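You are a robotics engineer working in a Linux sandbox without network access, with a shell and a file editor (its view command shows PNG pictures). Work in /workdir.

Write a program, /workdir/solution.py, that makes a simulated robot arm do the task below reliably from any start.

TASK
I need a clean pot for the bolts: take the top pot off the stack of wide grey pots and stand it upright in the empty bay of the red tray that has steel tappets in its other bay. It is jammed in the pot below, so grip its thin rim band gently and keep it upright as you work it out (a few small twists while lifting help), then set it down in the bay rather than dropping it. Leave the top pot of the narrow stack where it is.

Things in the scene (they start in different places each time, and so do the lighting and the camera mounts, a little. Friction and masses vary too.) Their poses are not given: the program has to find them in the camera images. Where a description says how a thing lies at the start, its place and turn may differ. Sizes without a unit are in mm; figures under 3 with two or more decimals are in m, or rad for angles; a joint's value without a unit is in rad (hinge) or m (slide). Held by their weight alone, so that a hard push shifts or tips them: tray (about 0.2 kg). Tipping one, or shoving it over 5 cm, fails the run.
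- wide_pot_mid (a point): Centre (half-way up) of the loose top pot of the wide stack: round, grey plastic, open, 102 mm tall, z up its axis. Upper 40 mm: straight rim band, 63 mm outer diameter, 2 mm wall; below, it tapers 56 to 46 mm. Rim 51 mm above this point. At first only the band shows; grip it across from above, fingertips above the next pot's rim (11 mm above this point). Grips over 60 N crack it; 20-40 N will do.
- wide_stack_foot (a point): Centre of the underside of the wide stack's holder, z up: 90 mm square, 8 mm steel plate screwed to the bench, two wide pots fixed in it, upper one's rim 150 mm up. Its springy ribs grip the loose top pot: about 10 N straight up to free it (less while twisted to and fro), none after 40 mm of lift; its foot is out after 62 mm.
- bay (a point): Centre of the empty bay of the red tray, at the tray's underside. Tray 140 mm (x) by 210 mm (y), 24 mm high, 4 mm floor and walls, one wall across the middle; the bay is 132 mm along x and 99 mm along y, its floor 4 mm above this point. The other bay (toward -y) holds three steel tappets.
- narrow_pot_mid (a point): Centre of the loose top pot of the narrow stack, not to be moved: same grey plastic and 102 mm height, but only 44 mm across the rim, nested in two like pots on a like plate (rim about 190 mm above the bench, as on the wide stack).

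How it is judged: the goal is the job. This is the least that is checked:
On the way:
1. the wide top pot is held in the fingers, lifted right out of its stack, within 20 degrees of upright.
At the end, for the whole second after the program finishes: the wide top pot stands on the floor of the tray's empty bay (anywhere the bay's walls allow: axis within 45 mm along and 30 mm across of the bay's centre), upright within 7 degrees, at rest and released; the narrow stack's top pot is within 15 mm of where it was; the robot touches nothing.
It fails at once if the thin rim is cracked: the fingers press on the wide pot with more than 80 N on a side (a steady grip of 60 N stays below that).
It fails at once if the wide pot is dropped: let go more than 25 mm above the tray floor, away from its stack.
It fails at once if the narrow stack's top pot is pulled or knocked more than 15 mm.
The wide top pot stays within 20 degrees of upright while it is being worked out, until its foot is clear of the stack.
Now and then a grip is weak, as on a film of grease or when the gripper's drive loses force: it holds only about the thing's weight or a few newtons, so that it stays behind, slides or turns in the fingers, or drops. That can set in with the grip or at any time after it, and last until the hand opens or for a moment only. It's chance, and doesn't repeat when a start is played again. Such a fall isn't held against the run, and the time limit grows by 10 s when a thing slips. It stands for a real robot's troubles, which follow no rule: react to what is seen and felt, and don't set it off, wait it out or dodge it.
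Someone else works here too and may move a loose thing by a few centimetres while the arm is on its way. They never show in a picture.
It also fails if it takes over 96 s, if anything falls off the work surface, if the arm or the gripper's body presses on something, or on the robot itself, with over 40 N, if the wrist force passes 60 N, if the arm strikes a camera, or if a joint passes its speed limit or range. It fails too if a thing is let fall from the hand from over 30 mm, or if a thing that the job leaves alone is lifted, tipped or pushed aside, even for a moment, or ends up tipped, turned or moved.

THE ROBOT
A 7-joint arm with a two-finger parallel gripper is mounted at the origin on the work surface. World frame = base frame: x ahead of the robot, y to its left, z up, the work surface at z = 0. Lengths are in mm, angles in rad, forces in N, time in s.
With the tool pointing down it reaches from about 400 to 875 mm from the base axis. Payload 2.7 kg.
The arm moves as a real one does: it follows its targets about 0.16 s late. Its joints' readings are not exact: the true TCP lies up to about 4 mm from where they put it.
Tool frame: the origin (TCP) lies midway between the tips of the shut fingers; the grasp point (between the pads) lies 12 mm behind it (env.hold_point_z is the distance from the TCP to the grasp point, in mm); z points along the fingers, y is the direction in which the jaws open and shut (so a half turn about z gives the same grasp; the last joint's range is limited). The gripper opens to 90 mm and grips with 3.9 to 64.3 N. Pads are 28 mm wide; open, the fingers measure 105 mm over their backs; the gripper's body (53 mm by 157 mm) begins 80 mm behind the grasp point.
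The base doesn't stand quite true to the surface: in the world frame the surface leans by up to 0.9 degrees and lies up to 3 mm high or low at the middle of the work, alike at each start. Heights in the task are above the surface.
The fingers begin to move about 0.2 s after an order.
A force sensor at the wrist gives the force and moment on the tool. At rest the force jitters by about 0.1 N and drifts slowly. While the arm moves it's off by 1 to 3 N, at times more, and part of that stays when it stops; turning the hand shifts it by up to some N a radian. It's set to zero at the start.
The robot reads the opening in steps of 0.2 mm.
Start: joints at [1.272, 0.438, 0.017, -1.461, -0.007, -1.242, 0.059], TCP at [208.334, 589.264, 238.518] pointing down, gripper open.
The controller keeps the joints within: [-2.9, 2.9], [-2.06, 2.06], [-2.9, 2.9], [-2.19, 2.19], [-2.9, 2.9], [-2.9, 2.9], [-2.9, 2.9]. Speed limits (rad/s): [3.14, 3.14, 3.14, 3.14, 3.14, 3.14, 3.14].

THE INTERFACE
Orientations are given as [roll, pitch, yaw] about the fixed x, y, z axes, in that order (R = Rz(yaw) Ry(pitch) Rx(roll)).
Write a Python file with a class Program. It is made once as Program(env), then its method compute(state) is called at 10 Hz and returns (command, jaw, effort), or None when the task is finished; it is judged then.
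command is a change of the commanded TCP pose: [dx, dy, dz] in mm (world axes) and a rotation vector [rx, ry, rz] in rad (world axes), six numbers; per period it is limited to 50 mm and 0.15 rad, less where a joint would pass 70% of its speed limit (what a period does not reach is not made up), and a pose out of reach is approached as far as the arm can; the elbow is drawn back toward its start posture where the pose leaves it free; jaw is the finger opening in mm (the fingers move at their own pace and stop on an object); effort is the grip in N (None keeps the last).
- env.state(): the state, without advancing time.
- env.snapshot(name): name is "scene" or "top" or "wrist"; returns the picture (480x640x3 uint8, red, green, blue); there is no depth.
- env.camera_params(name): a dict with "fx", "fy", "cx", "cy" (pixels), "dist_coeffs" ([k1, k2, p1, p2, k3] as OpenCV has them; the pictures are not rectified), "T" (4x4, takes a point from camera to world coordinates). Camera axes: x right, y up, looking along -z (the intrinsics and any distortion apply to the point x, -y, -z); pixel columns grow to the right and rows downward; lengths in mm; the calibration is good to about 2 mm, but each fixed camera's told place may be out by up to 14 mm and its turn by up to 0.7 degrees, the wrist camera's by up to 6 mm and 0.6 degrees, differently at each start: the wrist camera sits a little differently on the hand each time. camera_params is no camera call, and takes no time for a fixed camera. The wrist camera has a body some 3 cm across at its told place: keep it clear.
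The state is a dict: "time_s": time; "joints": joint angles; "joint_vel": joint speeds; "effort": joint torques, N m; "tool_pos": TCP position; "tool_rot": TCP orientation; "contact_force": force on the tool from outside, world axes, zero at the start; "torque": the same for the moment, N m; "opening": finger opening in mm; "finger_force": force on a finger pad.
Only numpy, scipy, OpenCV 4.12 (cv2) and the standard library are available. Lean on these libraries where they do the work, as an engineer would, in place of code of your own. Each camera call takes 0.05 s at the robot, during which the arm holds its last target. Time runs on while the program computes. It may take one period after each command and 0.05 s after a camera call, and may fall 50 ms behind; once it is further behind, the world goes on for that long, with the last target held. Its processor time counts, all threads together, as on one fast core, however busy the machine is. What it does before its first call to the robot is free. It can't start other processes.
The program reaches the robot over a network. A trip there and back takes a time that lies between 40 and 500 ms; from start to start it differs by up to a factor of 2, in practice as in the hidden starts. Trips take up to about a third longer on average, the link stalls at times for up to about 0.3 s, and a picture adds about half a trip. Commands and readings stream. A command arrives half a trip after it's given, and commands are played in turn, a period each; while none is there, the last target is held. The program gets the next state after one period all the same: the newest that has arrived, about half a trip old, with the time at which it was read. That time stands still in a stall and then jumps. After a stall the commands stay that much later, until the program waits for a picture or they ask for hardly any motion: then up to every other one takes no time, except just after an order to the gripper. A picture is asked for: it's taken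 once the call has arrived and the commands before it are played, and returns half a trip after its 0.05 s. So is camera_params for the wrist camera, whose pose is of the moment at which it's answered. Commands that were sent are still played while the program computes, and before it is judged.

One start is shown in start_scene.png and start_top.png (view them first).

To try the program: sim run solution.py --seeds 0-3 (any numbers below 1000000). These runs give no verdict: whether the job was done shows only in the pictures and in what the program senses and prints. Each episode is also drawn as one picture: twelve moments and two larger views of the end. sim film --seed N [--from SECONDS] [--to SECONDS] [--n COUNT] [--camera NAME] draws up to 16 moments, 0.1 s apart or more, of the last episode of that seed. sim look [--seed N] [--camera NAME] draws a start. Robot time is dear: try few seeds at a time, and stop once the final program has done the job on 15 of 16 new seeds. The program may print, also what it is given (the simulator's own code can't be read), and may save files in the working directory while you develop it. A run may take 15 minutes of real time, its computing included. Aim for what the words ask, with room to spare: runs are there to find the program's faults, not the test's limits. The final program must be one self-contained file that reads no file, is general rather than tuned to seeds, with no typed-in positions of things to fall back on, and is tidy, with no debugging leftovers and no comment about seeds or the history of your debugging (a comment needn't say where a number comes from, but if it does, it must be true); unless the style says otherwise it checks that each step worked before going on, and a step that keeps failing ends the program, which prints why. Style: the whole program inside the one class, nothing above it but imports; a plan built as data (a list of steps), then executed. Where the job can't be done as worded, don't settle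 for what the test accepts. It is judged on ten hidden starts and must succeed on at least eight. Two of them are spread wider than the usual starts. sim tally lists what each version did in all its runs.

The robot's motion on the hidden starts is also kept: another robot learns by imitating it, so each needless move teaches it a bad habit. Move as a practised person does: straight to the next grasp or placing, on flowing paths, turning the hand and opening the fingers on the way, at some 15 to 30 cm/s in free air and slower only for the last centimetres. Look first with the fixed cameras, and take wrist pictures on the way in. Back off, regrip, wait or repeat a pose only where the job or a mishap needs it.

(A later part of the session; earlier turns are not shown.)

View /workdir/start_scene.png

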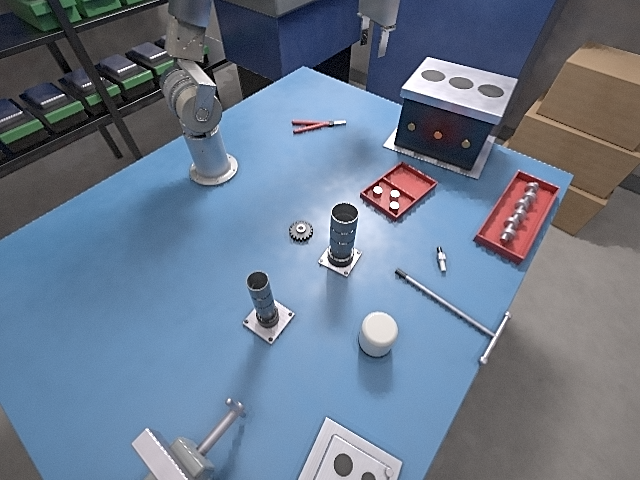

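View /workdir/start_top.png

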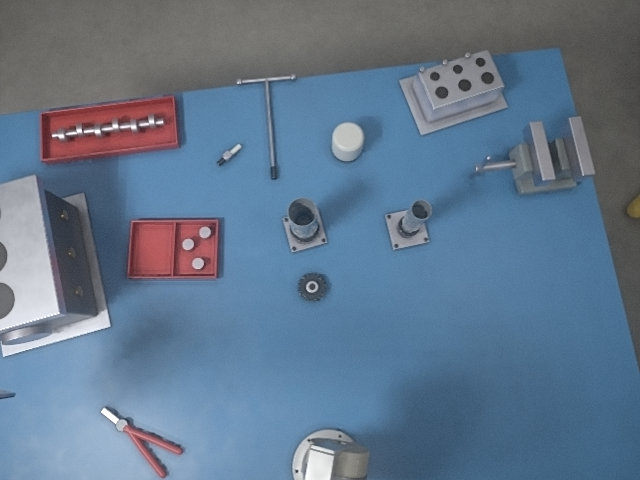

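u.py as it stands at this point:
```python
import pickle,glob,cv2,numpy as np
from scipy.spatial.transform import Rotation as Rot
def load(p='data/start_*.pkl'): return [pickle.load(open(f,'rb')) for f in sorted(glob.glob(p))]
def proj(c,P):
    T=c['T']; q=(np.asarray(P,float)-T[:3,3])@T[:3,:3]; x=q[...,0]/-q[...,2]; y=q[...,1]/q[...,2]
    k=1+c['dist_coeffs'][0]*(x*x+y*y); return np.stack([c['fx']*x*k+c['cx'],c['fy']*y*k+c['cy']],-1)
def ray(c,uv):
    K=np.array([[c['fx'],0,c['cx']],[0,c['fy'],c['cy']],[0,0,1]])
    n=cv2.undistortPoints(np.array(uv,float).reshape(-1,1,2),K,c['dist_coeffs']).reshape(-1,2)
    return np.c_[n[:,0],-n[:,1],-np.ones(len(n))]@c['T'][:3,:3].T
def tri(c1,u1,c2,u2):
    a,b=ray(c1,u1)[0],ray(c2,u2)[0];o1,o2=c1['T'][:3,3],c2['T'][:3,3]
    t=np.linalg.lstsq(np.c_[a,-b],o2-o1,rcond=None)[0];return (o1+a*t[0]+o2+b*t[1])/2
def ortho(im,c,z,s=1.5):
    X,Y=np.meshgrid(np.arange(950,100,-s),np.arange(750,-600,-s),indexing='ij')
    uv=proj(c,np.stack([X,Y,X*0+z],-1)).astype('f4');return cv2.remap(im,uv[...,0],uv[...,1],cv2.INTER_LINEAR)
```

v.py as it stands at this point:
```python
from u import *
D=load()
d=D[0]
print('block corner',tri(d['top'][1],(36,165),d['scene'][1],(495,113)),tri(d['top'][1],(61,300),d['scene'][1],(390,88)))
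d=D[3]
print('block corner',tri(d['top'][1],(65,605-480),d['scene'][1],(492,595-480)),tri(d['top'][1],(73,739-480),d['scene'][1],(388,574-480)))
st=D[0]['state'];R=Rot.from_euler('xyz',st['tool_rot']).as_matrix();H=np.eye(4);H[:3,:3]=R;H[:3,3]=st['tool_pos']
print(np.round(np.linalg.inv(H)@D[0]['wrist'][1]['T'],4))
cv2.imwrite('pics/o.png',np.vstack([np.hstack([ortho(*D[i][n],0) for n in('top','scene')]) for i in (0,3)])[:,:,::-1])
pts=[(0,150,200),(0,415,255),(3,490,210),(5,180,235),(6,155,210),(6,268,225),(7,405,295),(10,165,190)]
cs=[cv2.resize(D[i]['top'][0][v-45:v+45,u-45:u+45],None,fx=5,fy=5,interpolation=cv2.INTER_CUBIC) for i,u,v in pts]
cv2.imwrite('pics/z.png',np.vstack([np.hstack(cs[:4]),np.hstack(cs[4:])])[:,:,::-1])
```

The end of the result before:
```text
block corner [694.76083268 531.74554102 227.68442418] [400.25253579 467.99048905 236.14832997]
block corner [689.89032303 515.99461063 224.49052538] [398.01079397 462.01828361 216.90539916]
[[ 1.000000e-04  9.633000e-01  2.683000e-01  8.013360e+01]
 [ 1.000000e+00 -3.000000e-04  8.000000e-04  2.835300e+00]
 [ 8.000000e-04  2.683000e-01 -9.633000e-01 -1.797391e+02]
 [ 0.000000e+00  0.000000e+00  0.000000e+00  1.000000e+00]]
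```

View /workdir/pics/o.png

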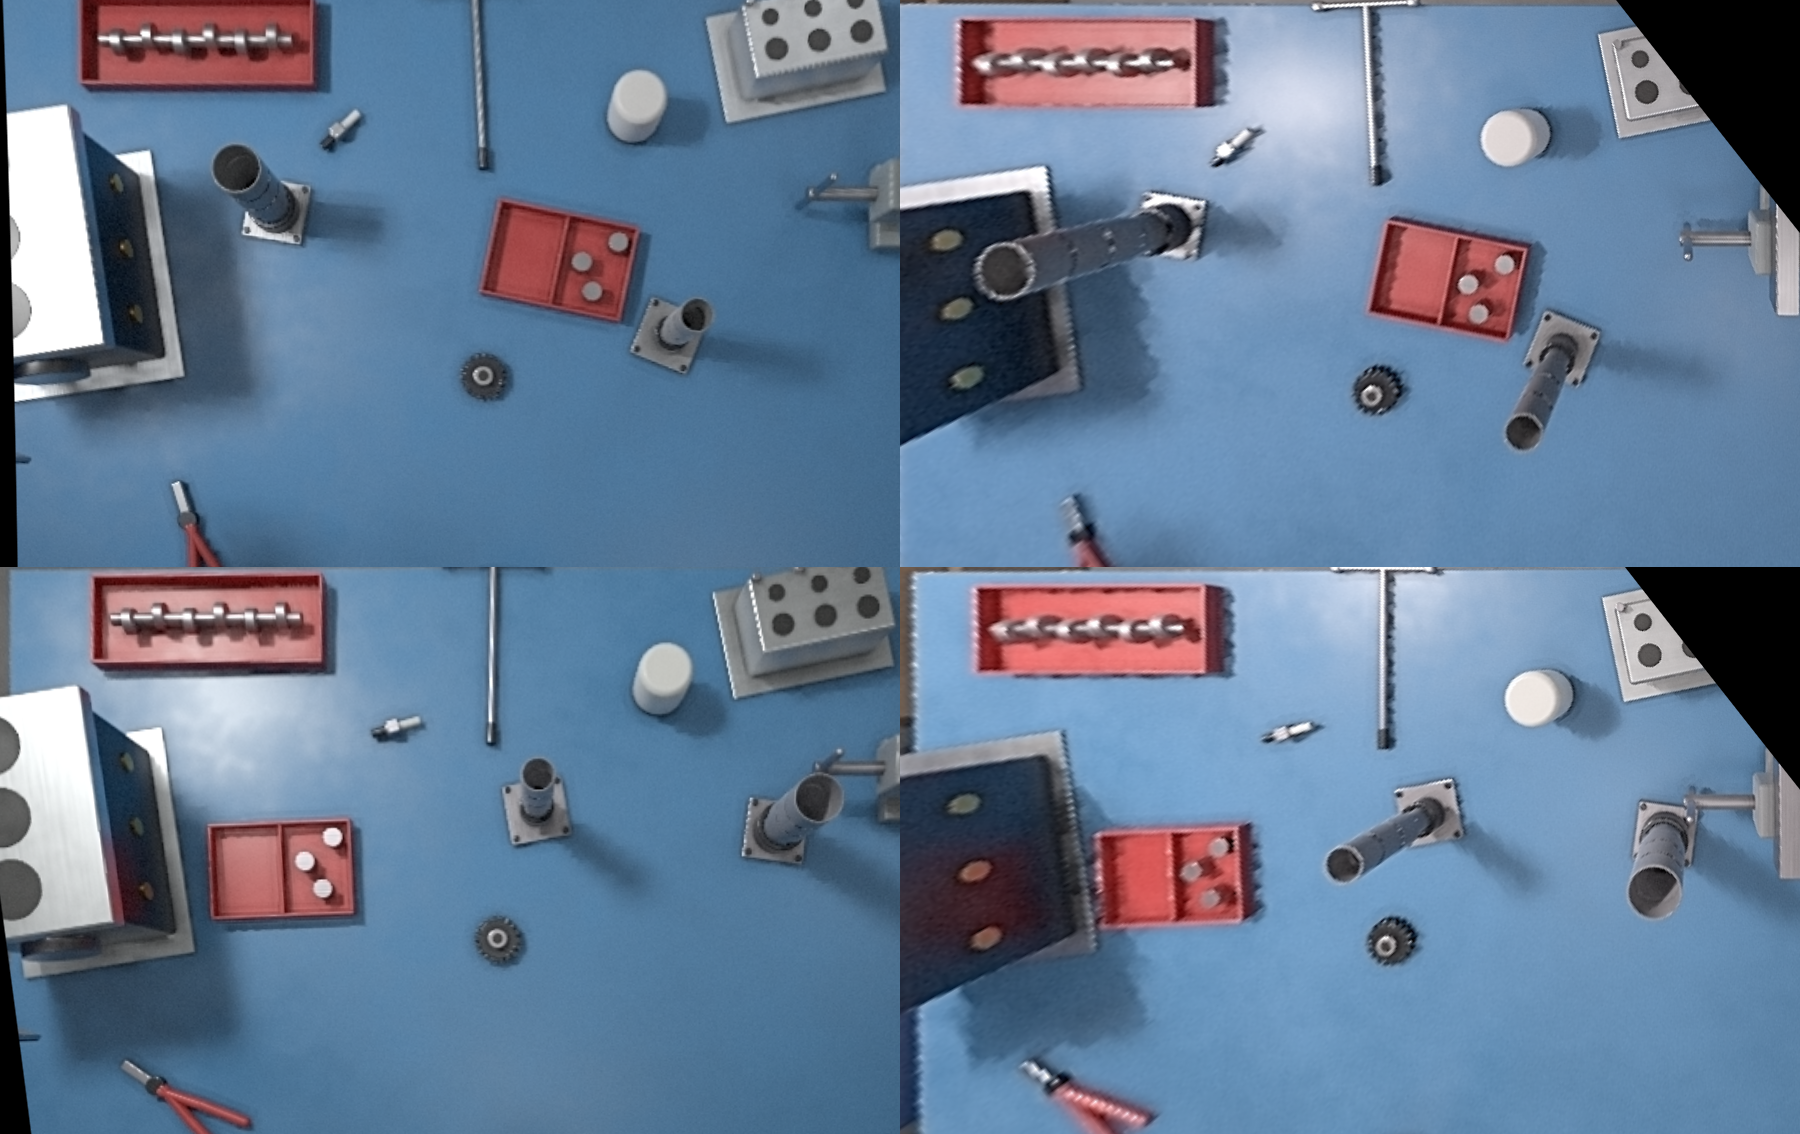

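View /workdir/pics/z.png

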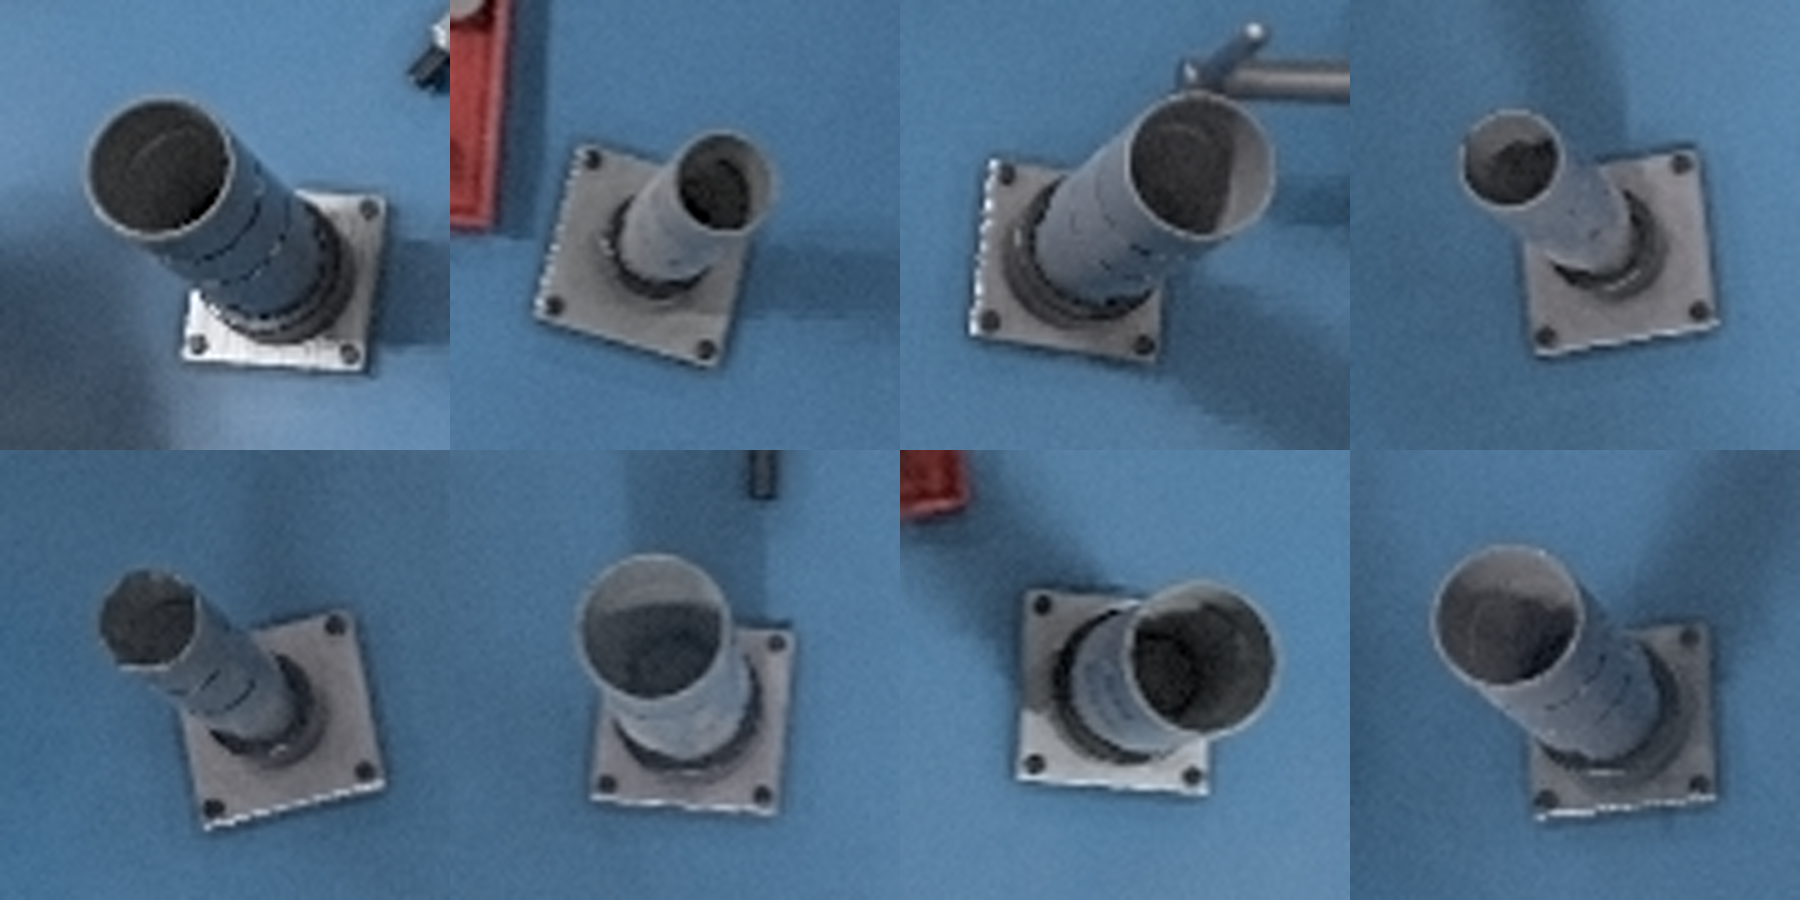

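```bash
cd /workdir; cat > det.py <<'E'
from u import *
import time
cv2.setNumThreads(1)
S=2.
xs=np.arange(250,900,S);ys=np.arange(-650,650,S)
X,Y=np.meshgrid(xs,ys,indexing='ij')
def plan(im,c,z):
    uv=proj(c,np.stack([X,Y,X*0+z],-1)).astype('f4');return cv2.remap(im,uv[...,0],uv[...,1],cv2.INTER_LINEAR,borderMode=cv2.BORDER_REPLICATE)
def rings(p,radii):
    f=cv2.GaussianBlur(np.log(p.astype('f4')+20),(0,0),.7)
    gx=cv2.Sobel(f,-1,1,0)/8;gy=cv2.Sobel(f,-1,0,1)/8
    a=(gx*gx-gy*gy).sum(2);b=(2*gx*gy).sum(2);e=(gx*gx+gy*gy).sum(2)+.04**2
    out=[]
    for r in radii:
        n=int(r/S)+4;v,u=np.mgrid[-n:n+1,-n:n+1];t=np.arctan2(v,u)
        w=np.exp(-.5*((np.hypot(u,v)*S-r)/2)**2);w/=w.sum()
        out.append(cv2.filter2D(a/e,-1,w*np.cos(2*t))+cv2.filter2D(b/e,-1,w*np.sin(2*t)))
    return out
def bench(im):
    f=im.astype('f4');return ((f[...,2]-f[...,0])>.2*f[...,2]).astype('f4')
if __name__=='__main__':
  for i,d in enumerate(load()):
    t=time.time()
    T=rings(plan(*d['top'],190),(30.5,21));C=rings(plan(*d['scene'],190),(30.5,21))
    B=plan(bench(d['top'][0]),d['top'][1],8)
    s=''
    for a,b in zip(T,C):
        bb=cv2.dilate(b,np.ones((41,41)));sc=np.clip(a,0,1)*bb
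        for k in range(3):
            j=np.unravel_index(sc.argmax(),sc.shape);s+='(%4d %4d %.2f %.2f) '%(X[j],Y[j],a[j],bb[j]);sc[np.hypot(X-X[j],Y-Y[j])<25]=0
        s+=' | '
    print(i,s,'%.2f'%(time.time()-t))
E
python3 det.py
```

```text
0 ( 632  334 0.87 0.80) ( 724 -184 0.63 0.82) ( 584  290 0.40 0.69)  | ( 446 -252 0.79 0.78) ( 416 -222 0.49 0.78) ( 626  328 0.52 0.56)  |  0.13
1 ( 572 -228 0.78 0.81) ( 524 -194 0.57 0.56) ( 662 -142 0.80 0.38)  | ( 576   54 0.69 0.65) ( 558 -224 0.51 0.64) ( 530 -198 0.44 0.54)  |  0.12
2 ( 462  320 0.80 0.76) ( 686 -234 0.59 0.83) ( 742 -252 0.27 0.90)  | ( 576    0 0.75 0.77) ( 456  310 0.64 0.57) ( 534  -10 0.45 0.77)  |  0.12
3 ( 552 -410 0.74 0.76) ( 724 -216 0.62 0.60) ( 512 -356 0.40 0.76)  | ( 584  -52 0.77 0.76) ( 542  -52 0.56 0.76) ( 550 -402 0.59 0.56)  |  0.12
4 ( 586  126 0.78 0.77) ( 554  110 0.46 0.77) ( 776 -294 0.25 0.88)  | ( 438  234 0.80 0.74) ( 576  124 0.67 0.56) ( 414  198 0.48 0.74)  |  0.11
5 ( 524 -350 0.79 0.85) ( 484 -310 0.44 0.66) ( 766 -296 0.19 0.88)  | ( 478  290 0.73 0.69) ( 448  258 0.39 0.67) ( 514 -346 0.52 0.42)  |  0.12
6 ( 526   68 0.78 0.72) ( 502   52 0.56 0.72) ( 730 -156 0.28 0.68)  | ( 556  324 0.77 0.64) ( 516   62 0.65 0.50) ( 484   42 0.38 0.50)  |  0.12
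7 ( 374 -260 0.79 0.75) ( 362 -228 0.61 0.75) ( 476 -122 0.36 0.71)  | ( 544  298 0.80 0.76) ( 370 -248 0.76 0.50) ( 530 -122 0.57 0.64)  |  0.12
8 ( 416  238 0.82 0.60) ( 396  212 0.45 0.60) ( 736 -202 0.40 0.65)  | ( 602   42 0.85 0.71) ( 562   32 0.32 0.71) ( 760 -350 0.45 0.49)  |  0.12
9 ( 588  232 0.77 0.77) ( 542  196 0.55 0.77) ( 728 -206 0.49 0.82)  | ( 624    0 0.71 0.78) ( 582   -6 0.42 0.78) ( 578  228 0.65 0.50)  |  0.12
10 ( 576  306 0.77 0.77) ( 542  274 0.36 0.57) ( 726 -222 0.35 0.53)  | ( 624  -24 0.68 0.73) ( 586  -20 0.38 0.65) ( 566  300 0.53 0.43)  |  0.12
11 ( 494 -308 0.79 0.85) ( 464 -276 0.44 0.85) ( 444 -128 0.31 0.73)  | ( 408  350 0.77 0.67) ( 484 -302 0.65 0.55) ( 392  298 0.44 0.67)  |  0.12
```

```bash
cd /workdir; cat > probe2.py <<'E'
import numpy as np, pickle, time, sys, cv2
from scipy.spatial.transform import Rotation as Rot
def proj(c,P):
    T=c['T']; q=(np.asarray(P,float)-T[:3,3])@T[:3,:3]; x=q[...,0]/-q[...,2]; y=q[...,1]/q[...,2]
    k=1+c['dist_coeffs'][0]*(x*x+y*y); return np.stack([c['fx']*x*k+c['cx'],c['fy']*y*k+c['cy']],-1)
E
sed -n '3,18p' det.py >> probe2.py; cat >> probe2.py <<'E'
class Program:
    def __init__(s, env):
        s.env=env; s.log=[]; s.pics=[]; s.g=s.run()
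    def snap(s,n):
        t0=s.env.state(); im=s.env.snapshot(n); t1=s.env.state(); c=s.env.camera_params(n); t2=s.env.state()
        s.pics.append((n,im,c,t0,t1,t2)); print(n,t0['time_s'],t1['time_s'],t2['time_s'],t0['tool_pos'],t1['tool_pos'],t2['tool_pos'],s.p)
        return im,c
    def move(s,pts,v):
        P=np.array([s.p]+pts,float); L=np.r_[0,np.cumsum(np.linalg.norm(np.diff(P,axis=0),axis=1))]
        u=np.linspace(0,L[-1],int(L[-1]/v*10)+2); Q=np.stack([np.interp(u,L,P[:,k]) for k in range(3)],1)
        w=np.array([1,2,3,2,1])/9; D=np.stack([np.convolve(d,w) for d in np.diff(Q,axis=0).T],1)
        for d in D:
            s.p=s.p+d; yield np.r_[d,0,0,0],90,None
    def run(s):
        s.p=s.env.state()['tool_pos'].copy()
        top=s.snap('top');sc=s.snap('scene')
        a=rings(plan(*top,190),(30.5,))[0];b=rings(plan(*sc,190),(30.5,))[0]
        j=np.unravel_index((np.clip(a,0,1)*cv2.dilate(b,np.ones((41,41)))).argmax(),a.shape);w=np.array([X[j],Y[j]]);print(w)
        yield from s.move([[300,480,290],[w[0],w[1],290]],250)
        s.snap('wrist')
        yield from s.move([[w[0],w[1],240]],150)
        s.snap('wrist')
        for i in range(5): yield np.zeros(6),90,None
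        s.snap('wrist')
        pickle.dump((s.log,s.pics),open('/workdir/data/hover_%d.pkl'%time.time_ns(),'wb'))
    def compute(s,st):
        r=next(s.g,None); s.log.append((st,s.p.copy())); return r
E
sim run probe2.py --seeds 0-2 --film; cat > v.py <<'E'
from u import *
D=load('data/hover*')
cv2.imwrite('pics/w.png',np.vstack([np.hstack([p[1] for p in d[1][2:]]) for d in D])[:,:,::-1])
np.set_printoptions(precision=1,suppress=True)
for st,p in D[0][0]: print('%.2f'%st['time_s'],p,st['tool_pos'],st['contact_force'],st['joints'])
E
python3 v.py
```

View /workdir/pics/w.png

```text
seed 0: ran (10.47 s, 0.07 s of it while the program computed)
  peaks (forces smoothed over 0.04 s; joint_speed as a share of its limit): {'wrist_N': 1.13, 'joint_speed': 0.14}
  printed:
    top 0.0 0.525 0.525 [208.1489535  588.88379825 237.63327773] [208.1517939  588.88862959 237.63803493] [208.1517939  588.88862959 237.63803493] [208.1489535  588.88379825 237.63327773]
    scene 0.525 1.3583 1.3583 [208.1517939  588.88862959 237.63803493] [208.14992634 588.88405418 237.63708814] [208.14992634 588.88405418 237.63708814] [208.1489535  588.88379825 237.63327773]
    [462. 320.]
    wrist 3.425 4.2667 4.8167 [373.05380216 409.41204266 292.24491293] [462.1989878  318.83151958 291.47289808] [462.61546891 319.43451222 290.97355233] [462. 320. 290.]
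    wrist 5.5583 6.4417 7.0167 [462.26288786 320.5493755  290.76747831] [462.02349291 320.73742151 241.08815552] [462.17945335 320.41056801 240.95097392] [462. 320. 240.]
    wrist 7.5083 8.3667 8.8583 [462.1883765  320.38662492 240.9479547 ] [462.0735454  320.28788306 239.61047052] [462.3315466  320.47009388 239.60360407] [462. 320. 240.]
seed 1: ran (11.46 s, 0.09 s of it while the program computed)
  peaks (forces smoothed over 0.04 s; joint_speed as a share of its limit): {'wrist_N': 1.12, 'joint_speed': 0.18}
  printed:
    top 0.0 0.4417 0.4417 [208.14973416 588.88504335 237.62863291] [208.15074039 588.88819809 237.6364022 ] [208.15074039 588.88819809 237.6364022 ] [208.14973416 588.88504335 237.62863291]
    scene 0.4417 1.0833 1.0833 [208.15074039 588.88819809 237.6364022 ] [208.14645261 588.89474018 237.63365903] [208.14645261 588.89474018 237.63365903] [208.14973416 588.88504335 237.62863291]
    [ 572. -228.]
    wrist 5.3083 6.0083 6.4333 [ 529.62575363 -135.64422132  295.10822361] [ 570.86214785 -226.91472553  292.26710808] [ 572.25210212 -227.06119663  290.90322215] [ 572. -228.  290.]
    wrist 7.225 7.925 8.3333 [ 573.83162155 -228.01423596  283.96247618] [ 572.23068282 -227.56276784  240.91528944] [ 572.20367863 -227.63344361  240.70978908] [ 572. -228.  240.]
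    wrist 8.8 9.525 9.9583 [ 572.16357261 -227.6181049   240.66480869] [ 572.06722008 -227.55535686  240.35034022] [ 572.36183369 -227.70318843  240.90418342] [ 572. -228.  240.]
seed 2: ran (10.32 s, 0.1 s of it while the program computed)
  peaks (forces smoothed over 0.04 s; joint_speed as a share of its limit): {'wrist_N': 1.13, 'joint_speed': 0.14}
  printed:
    top 0.0 0.4917 0.4917 [208.14675237 588.89013195 237.63045289] [208.1491009  588.88788117 237.62877764] [208.1491009  588.88788117 237.62877764] [208.14675237 588.89013195 237.63045289]
    scene 0.4917 1.225 1.225 [208.1491009  588.88788117 237.62877764] [208.14640131 588.89041704 237.6309799 ] [208.14640131 588.89041704 237.6309799 ] [208.14675237 588.89013195 237.63045289]
    [632. 334.]
    wrist 3.8083 4.575 5.05 [526.63935625 374.51809951 296.25674239] [631.24592434 333.72576047 292.2106031 ] [631.86067963 334.81150764 290.90651528] [632. 334. 290.]
    wrist 5.8333 6.6 7.0417 [633.56012725 335.07343304 287.6131745 ] [632.28240754 334.41410777 241.01970581] [632.21006477 334.3723663  240.84754337] [632. 334. 240.]
    wrist 7.4917 8.325 8.8083 [632.19488666 334.3605879  240.83051083] [632.3037424  334.43824235 239.20017981] [632.30201079 334.42636968 239.21690812] [632. 334. 240.]
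seed 0 drawn, picture: /workdir/pics/film_15_0.png
seed 1 drawn, picture: /workdir/pics/film_15_1.png
seed 2 drawn, picture: /workdir/pics/film_15_2.png
3 run
0.00 [209.7 587.  238.5] [208.1 588.9 237.6] [0. 0. 0.] [ 1.3  0.4  0.  -1.5 -0.  -1.2  0.1]
1.48 [214.5 581.3 241.3] [208.2 588.9 237.6] [-0.2 -0.   0.1] [ 1.3  0.4  0.  -1.5 -0.  -1.2  0.1]
1.57 [224.1 570.  246.7] [208.2 588.9 237.6] [0.2 0.1 0.1] [ 1.3  0.4  0.  -1.5 -0.  -1.2  0.1]
1.73 [236.9 554.9 254. ] [208.1 588.9 237.6] [-0.1 -0.  -0.1] [ 1.3  0.4  0.  -1.5 -0.  -1.2  0.1]
1.83 [251.2 537.8 262.2] [208.2 588.9 237.6] [ 0.  -0.1 -0.2] [ 1.3  0.4  0.  -1.5 -0.  -1.2  0.1]
1.94 [265.6 520.8 270.4] [208.2 588.9 237.6] [ 0.2  0.1 -0.1] [ 1.3  0.4  0.  -1.5 -0.  -1.2  0.1]
2.02 [280.1 503.8 278. ] [208.2 588.9 237.6] [0.  0.1 0.2] [ 1.3  0.4  0.  -1.5 -0.  -1.2  0.1]
2.11 [295.1 486.9 284.2] [208.2 588.9 238.2] [-0.2  0.1 -0.5] [ 1.3  0.4  0.  -1.5 -0.  -1.2  0.1]
2.19 [310.8 470.1 288. ] [209.2 588.6 240.5] [-1.   0.4 -0.6] [ 1.3  0.4  0.  -1.5 -0.  -1.2  0.1]
2.33 [327.1 453.3 289.6] [217.3 581.7 247.2] [-0.5  1.7  0.3] [ 1.3  0.4  0.  -1.5 -0.  -1.2  0. ]
2.39 [343.9 436.7 290. ] [224.5 572.4 250.5] [-1.  -0.2 -1. ] [ 1.2  0.4  0.  -1.5 -0.  -1.2  0. ]
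2.55 [360.8 420.  290. ] [246.7 545.9 261.6] [-0.3  0.1 -0.3] [ 1.2  0.4 -0.  -1.5  0.  -1.3 -0. ]
2.60 [377.6 403.3 290. ] [254.  537.4 265.7] [-0.7 -0.9 -0.3] [ 1.2  0.4 -0.  -1.5  0.  -1.3 -0.1]
2.69 [394.5 386.7 290. ] [267.3 521.9 273.2] [-0.8  0.2 -0.3] [ 1.2  0.3 -0.  -1.5  0.  -1.3 -0.1]
2.79 [411.4 370.  290. ] [282.  505.  280.7] [ 0.4  0.6 -1. ] [ 1.1  0.3 -0.  -1.5  0.  -1.3 -0.1]
2.92 [428.3 353.3 290. ] [302.3 482.5 288.1] [ 1.3 -0.2 -0.1] [ 1.1  0.3 -0.  -1.5  0.  -1.3 -0.2]
3.05 [443.3 338.5 290. ] [322.3 461.5 291.7] [-0.3 -1.1  1.2] [ 1.1  0.3 -0.1 -1.5  0.  -1.3 -0.2]
3.15 [454.5 327.4 290. ] [337.6 445.7 292.8] [ 1.4 -0.8 -0.5] [ 1.   0.3 -0.1 -1.5  0.  -1.3 -0.3]
3.23 [460.1 321.9 290. ] [344.8 438.  292.7] [-0.6 -0.7  0.5] [ 1.   0.3 -0.1 -1.5  0.  -1.3 -0.3]
3.29 [462. 320. 290.] [352.4 430.1 292.4] [-0.5  0.4 -0.5] [ 1.   0.3 -0.1 -1.6  0.  -1.3 -0.3]
3.42 [462.  320.  288.6] [373.1 409.4 292.2] [-1.   0.   0.7] [ 1.   0.3 -0.1 -1.6  0.  -1.3 -0.4]
4.86 [462.  320.  284.4] [462.5 319.7 290.9] [-0.2 -0.1 -0.4] [ 0.8  0.3 -0.1 -1.5  0.  -1.3 -0.6]
5.00 [462.  320.  276.1] [462.4 320.1 290.9] [-0.3  0.2 -0.2] [ 0.8  0.3 -0.1 -1.5  0.  -1.3 -0.6]
5.08 [462. 320. 265.] [462.3 320.1 290.9] [-0.2  0.1 -0.2] [ 0.8  0.3 -0.1 -1.5  0.  -1.3 -0.6]
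5.13 [462.  320.  253.9] [462.3 320.1 290.9] [-0.4 -0.1 -0.3] [ 0.8  0.3 -0.1 -1.5  0.  -1.3 -0.6]
5.31 [462.  320.  245.6] [462.3 320.2 290.9] [-0.3  0.  -0.5] [ 0.8  0.3 -0.1 -1.5  0.  -1.3 -0.6]
5.42 [462.  320.  241.4] [462.3 320.2 290.9] [-0.3 -0.1 -0.3] [ 0.8  0.3 -0.1 -1.5  0.  -1.3 -0.6]
5.46 [462. 320. 240.] [462.3 320.2 290.9] [-0.4 -0.3 -0.2] [ 0.8  0.3 -0.1 -1.5  0.  -1.3 -0.6]
5.56 [462. 320. 240.] [462.3 320.5 290.8] [-0. -0.  0.] [ 0.8  0.3 -0.1 -1.5  0.  -1.3 -0.6]
7.12 [462. 320. 240.] [462.2 320.4 240.9] [-0.1  0.2 -0. ] [ 0.7  0.3 -0.1 -1.6  0.  -1.2 -0.6]
7.19 [462. 320. 240.] [462.2 320.4 240.9] [0.  0.3 0.1] [ 0.7  0.3 -0.1 -1.6  0.  -1.2 -0.6]
7.29 [462. 320. 240.] [462.2 320.4 240.9] [-0.3  0.6 -0.2] [ 0.7  0.3 -0.1 -1.6  0.  -1.2 -0.6]
7.42 [462. 320. 240.] [462.2 320.4 240.9] [-0.3  0.3 -0.3] [ 0.7  0.3 -0.1 -1.6  0.  -1.2 -0.6]
```

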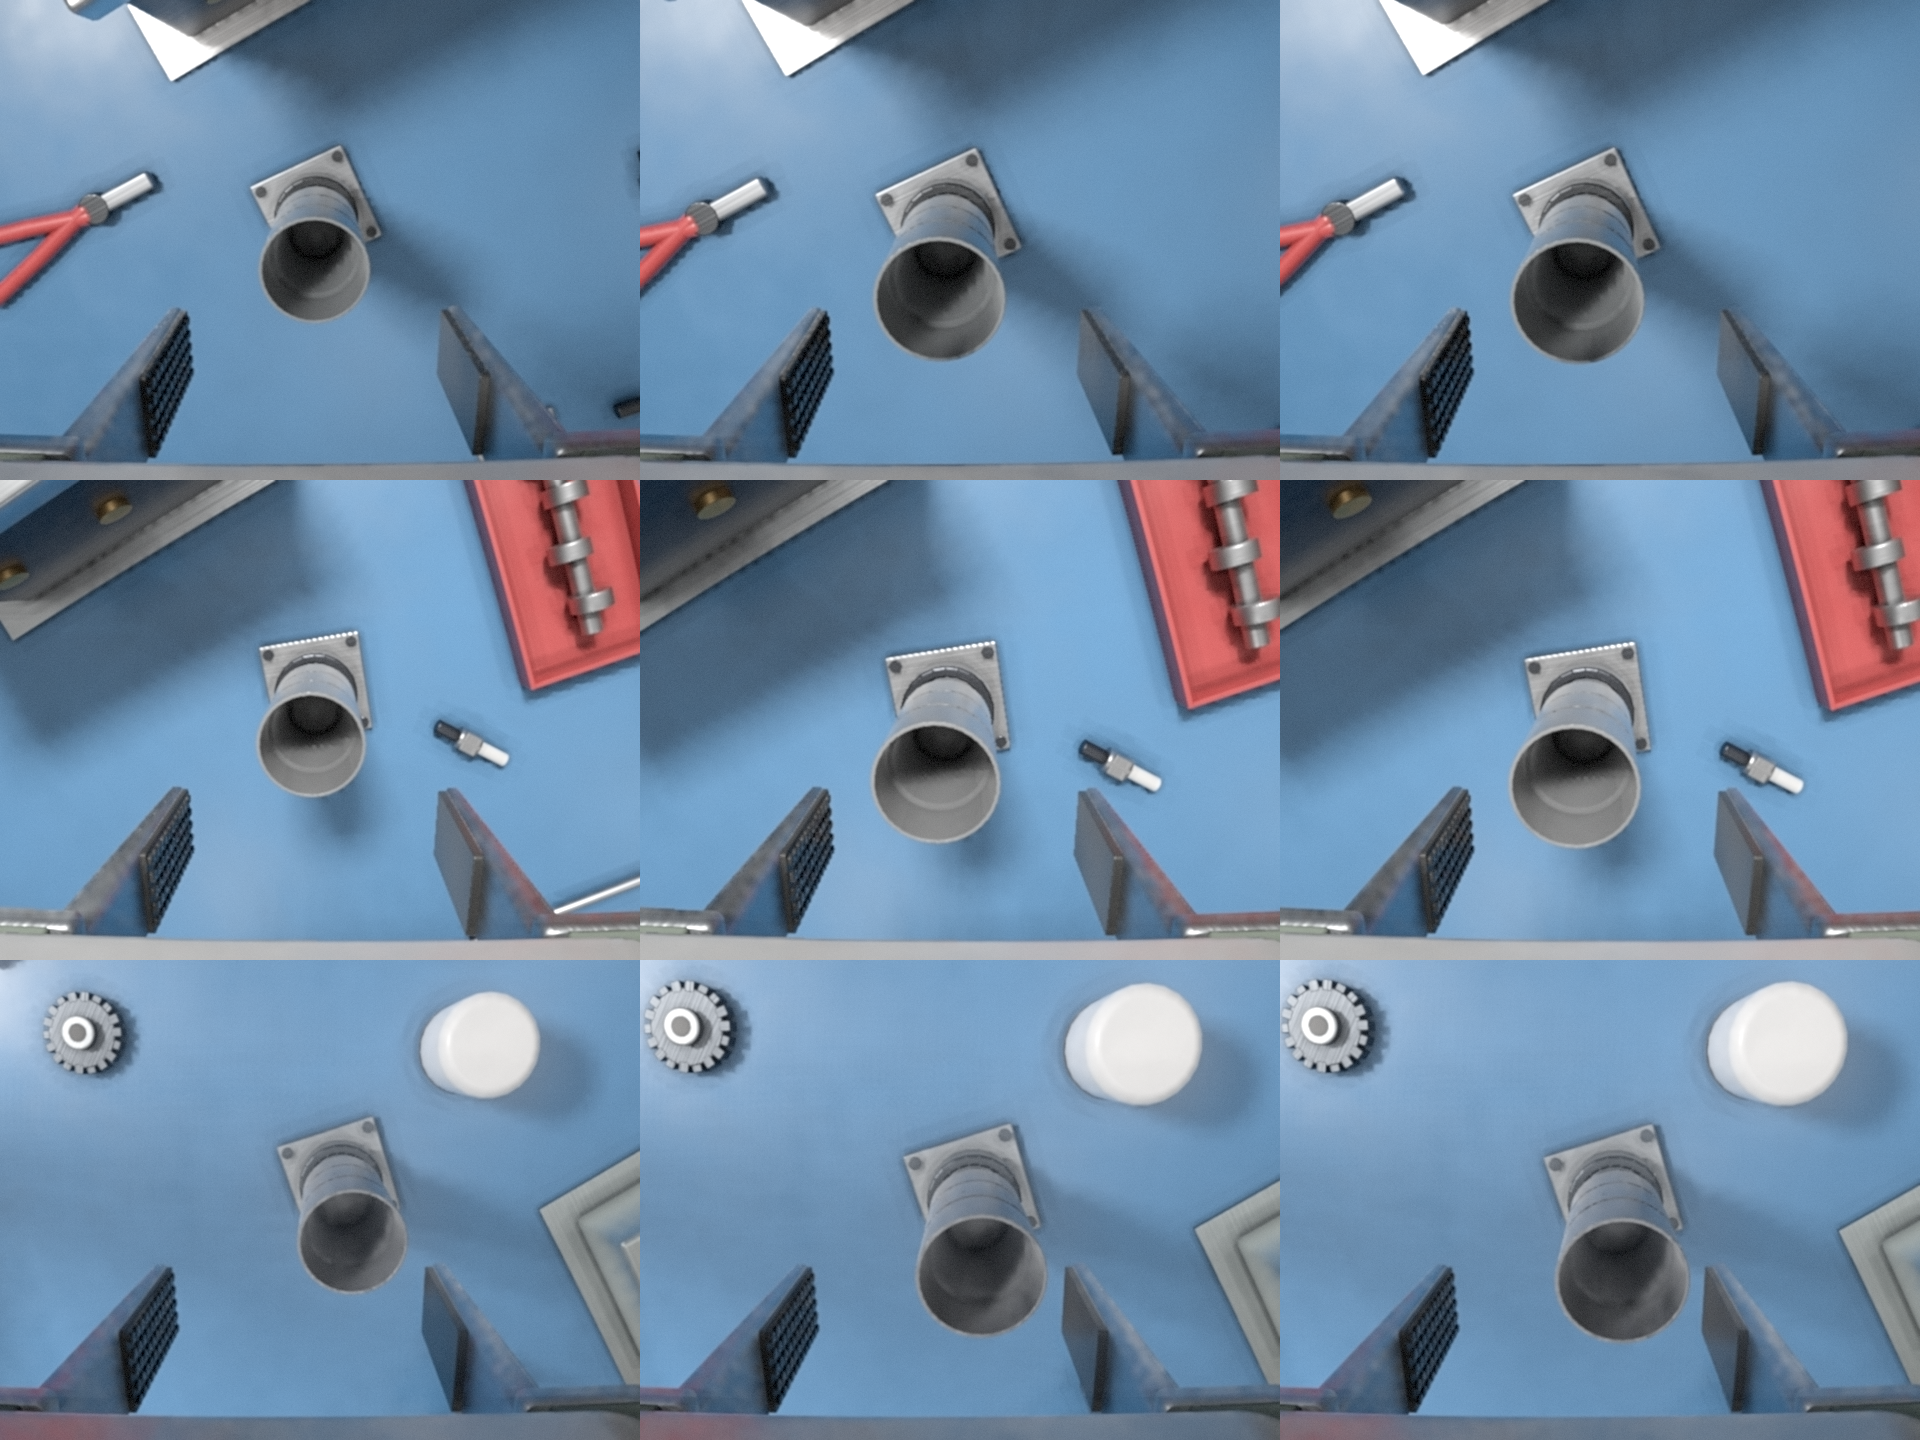

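```bash
cd /workdir; cat > v.py <<'E'
from u import *
D=load('data/hover*')
rows=[]
for d in (D[0],D[2]):
    im=d[1][-1][1]
    rows.append(np.hstack([cv2.resize(im[295:470,a:a+170],None,fx=5,fy=5,interpolation=cv2.INTER_CUBIC) for a in (50,400)]))
cv2.imwrite('pics/z.png',np.vstack(rows)[:,:,::-1])
for d in D:
  for p in d[1][2:]:
    st=p[5];R=Rot.from_euler('xyz',st['tool_rot']).as_matrix();H=np.eye(4);H[:3,:3]=R;H[:3,3]=st['tool_pos']
    M=np.linalg.inv(H)@p[2]['T'];print(M[:3,3].round(2),Rot.from_matrix(M[:3,:3]).as_rotvec().round(4),st['tool_rot'])
c=dict(p[2],T=M)
print(proj(c,[[x,y,z] for y in(-45,45) for x,z in((14,0),(-14,0),(14,-23),(-14,-23),(0,0),(7,0))]).round(1))
E
python3 v.py
```

View /workdir/pics/z.png

```text
[  80.14    2.83 -179.72] [2.0767 2.0763 0.2847] [3.14095191e+00 3.68216166e-04 1.22923632e+00]
[  80.14    2.83 -179.73] [2.0767 2.0763 0.2847] [ 3.14159223e+00 -2.18100268e-04  1.23090600e+00]
[  80.14    2.83 -179.72] [2.0767 2.0763 0.2847] [-3.14085592e+00  1.42193284e-03  1.23090363e+00]
[  80.13    2.83 -179.75] [2.0766 2.0763 0.2846] [-3.14146997e+00 -9.07288947e-05  1.23161507e+00]
[  80.13    2.83 -179.74] [2.0767 2.0763 0.2847] [-3.14158146e+00 -1.49534423e-05  1.23092701e+00]
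[  80.13    2.83 -179.74] [2.0767 2.0763 0.2847] [-3.14040922e+00  1.31882254e-03  1.23091411e+00]
[  80.15    2.83 -179.74] [2.0767 2.0763 0.2846] [-3.14157120e+00 -4.86918398e-04  1.23146441e+00]
[  80.14    2.83 -179.73] [2.0767 2.0763 0.2847] [-3.14132040e+00  2.16583856e-05  1.23094503e+00]
[  80.14    2.83 -179.73] [2.0767 2.0763 0.2847] [ 3.14102922e+00 -2.13744535e-05  1.23090668e+00]
[[188.  293.6]
 [193.4 363.9]
 [170.9 318.6]
 [177.9 396.2]
 [190.7 329.5]
 [189.4 311.8]
 [438.8 293.8]
 [434.  364.2]
 [453.9 318.8]
 [447.7 396.5]
 [436.4 329.7]
 [437.6 311.9]]
```

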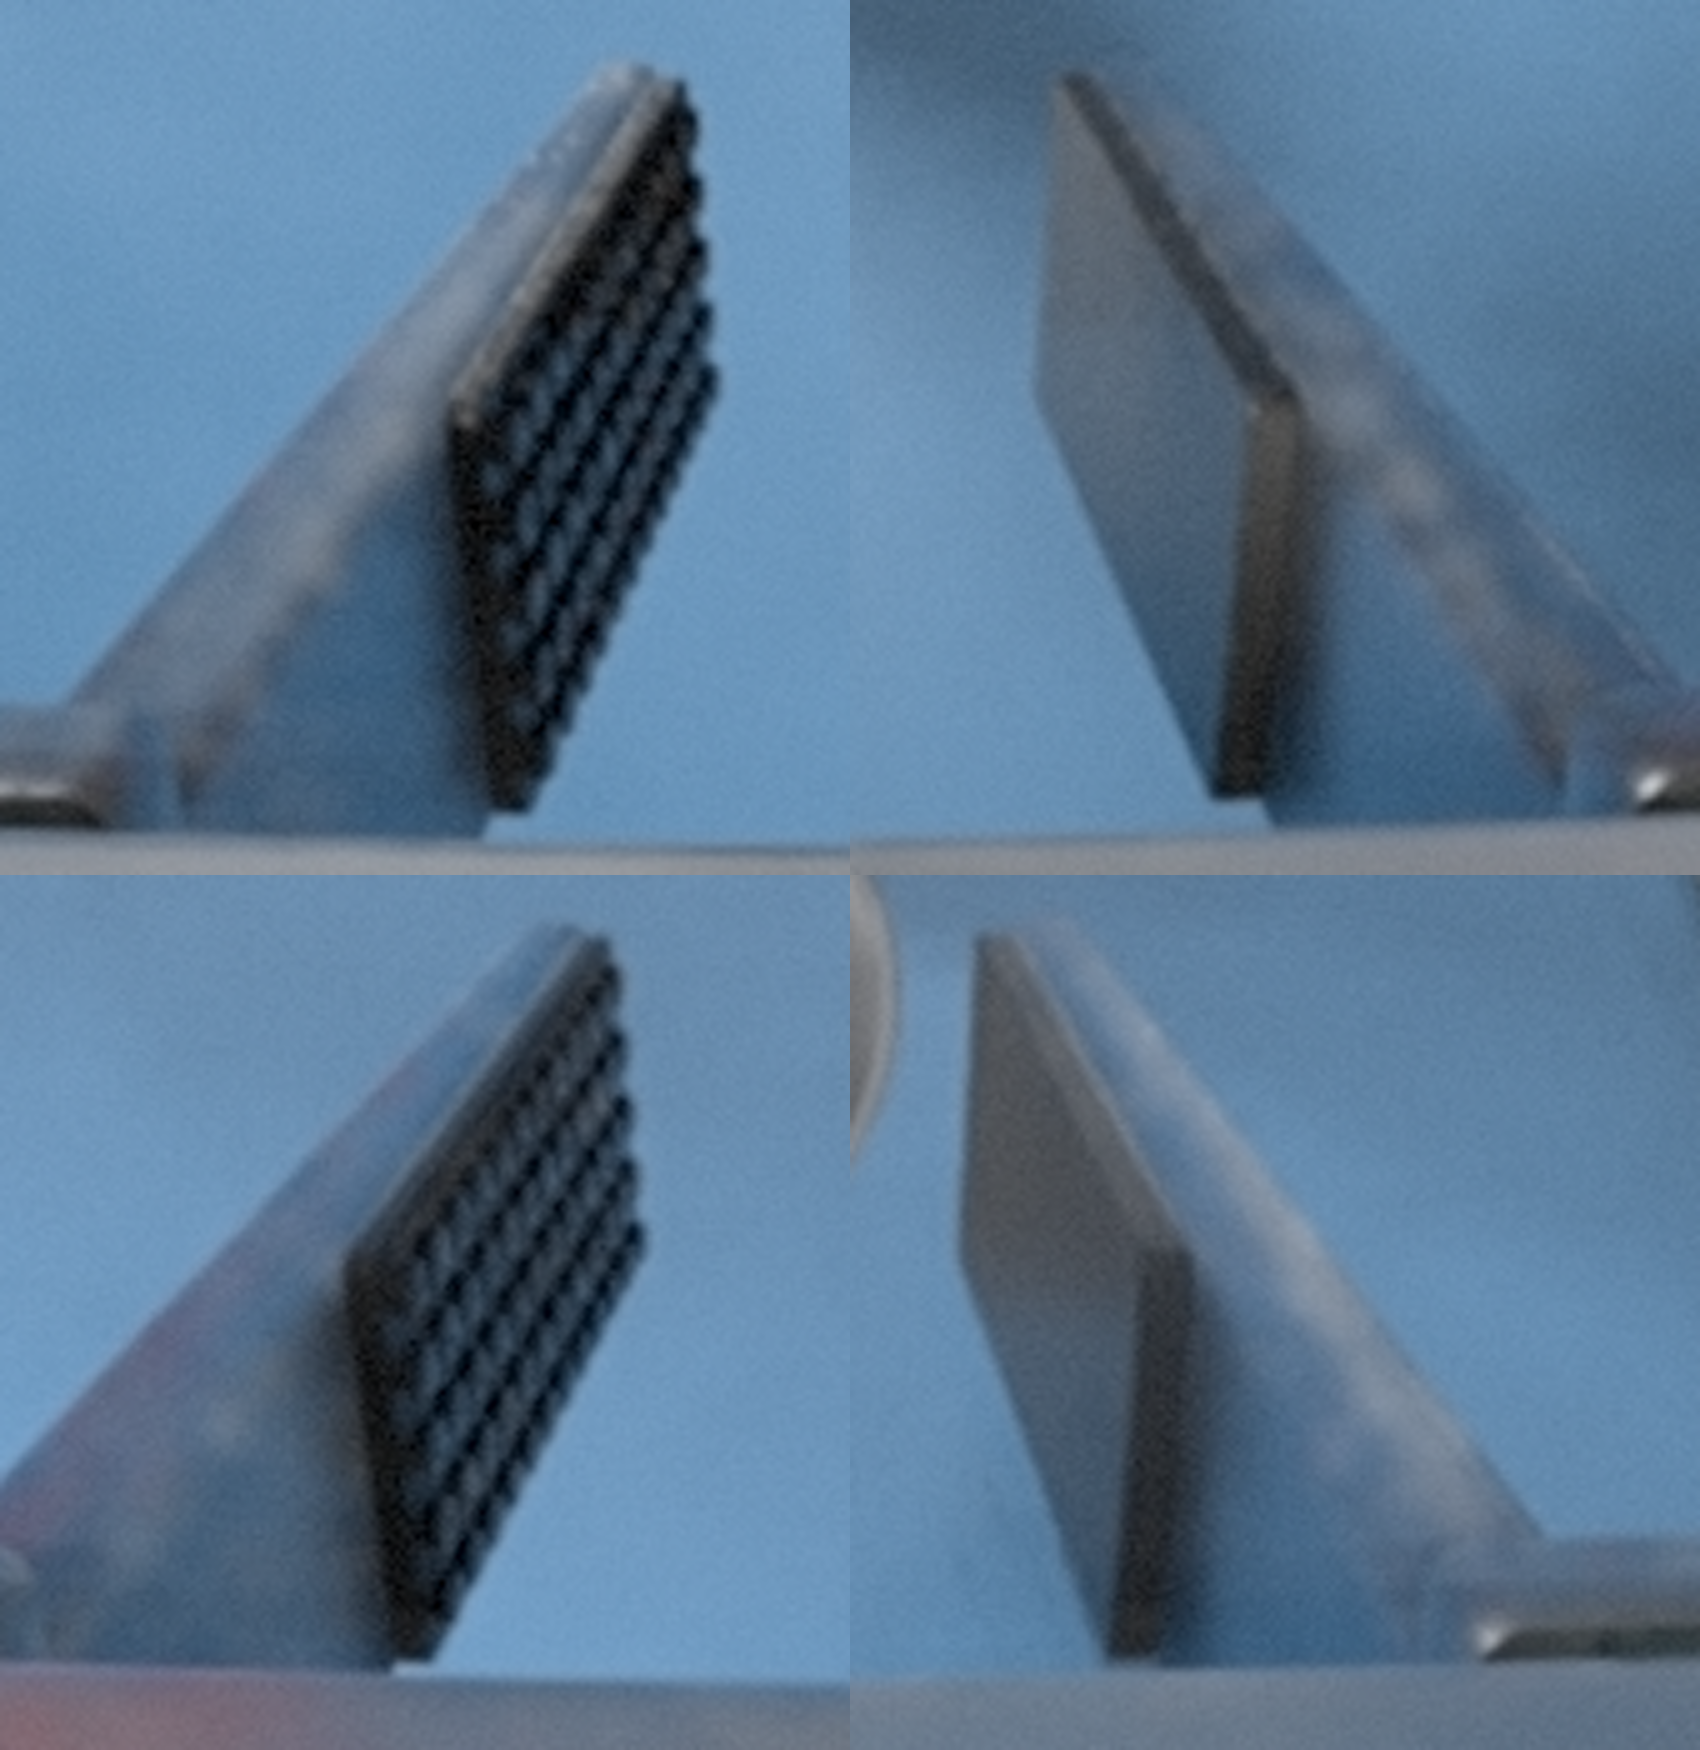

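```bash
cd /workdir; cat > v.py <<'E'
from u import *
from scipy.optimize import least_squares
D=load('data/hover*');p=D[0][1][-1]
st=p[5];R=Rot.from_euler('xyz',st['tool_rot']).as_matrix();H=np.eye(4);H[:3,:3]=R;H[:3,3]=st['tool_pos']
M=np.linalg.inv(H)@p[2]['T']
f=lambda a,x,y,r=0:(a+(x-(850 if a==400 else 0))/5-.4,295+(y-850*r*1.0294)/5-.4)
obs=[[f(400,1055,80),f(400,1035,395),f(400,1250,402),f(400,1213,797),f(50,688,85),f(50,720,378),f(50,530,808)],
     [f(400,977,937,1),f(400,960,1255,1),f(400,1143,1250,1),f(400,1107,1660,1),f(50,612,942,1),f(50,648,1243,1),f(50,433,1660,1)]]
for o in obs:
  def res(x):
    T=M.copy();T[:3,3]+=x[:3];T[:3,:3]=Rot.from_rotvec(x[5:8]).as_matrix()@T[:3,:3];w,L=x[3:5];h=44.8
    P=[[w,h,0],[-w,h,0],[w,h,-L],[-w,h,-L],[w,-h,0],[-w,-h,0],[-w,-h,-L]]
    return np.r_[(proj(dict(p[2],T=T),P)-o).ravel(),x[5:8]/.006]
  r=least_squares(res,[0,0,0,13,45,0,0,0]);print(r.x.round(3),r.fun.round(1))
E
python3 v.py
```

```text
[ 2.6040e+00 -9.4600e-01  3.7590e+00  1.2339e+01  4.8319e+01 -4.0000e-03
  3.0000e-03  2.0000e-03] [ 0.3 -0.8  0.  -1.3  0.1  1.5 -0.4  0.1  0.8 -1.1 -0.6  2.8 -0.2 -1.3
 -0.6  0.4  0.4]
[ 1.6710e+00  5.4260e+00  3.1110e+00  1.2633e+01  4.8139e+01 -0.0000e+00
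  3.0000e-03  4.0000e-03] [ 0.  -0.9 -0.2 -0.4 -0.1  1.8  0.3 -0.6  0.7 -1.4 -0.8  2.3  0.1 -0.9
 -0.   0.5  0.6]
```

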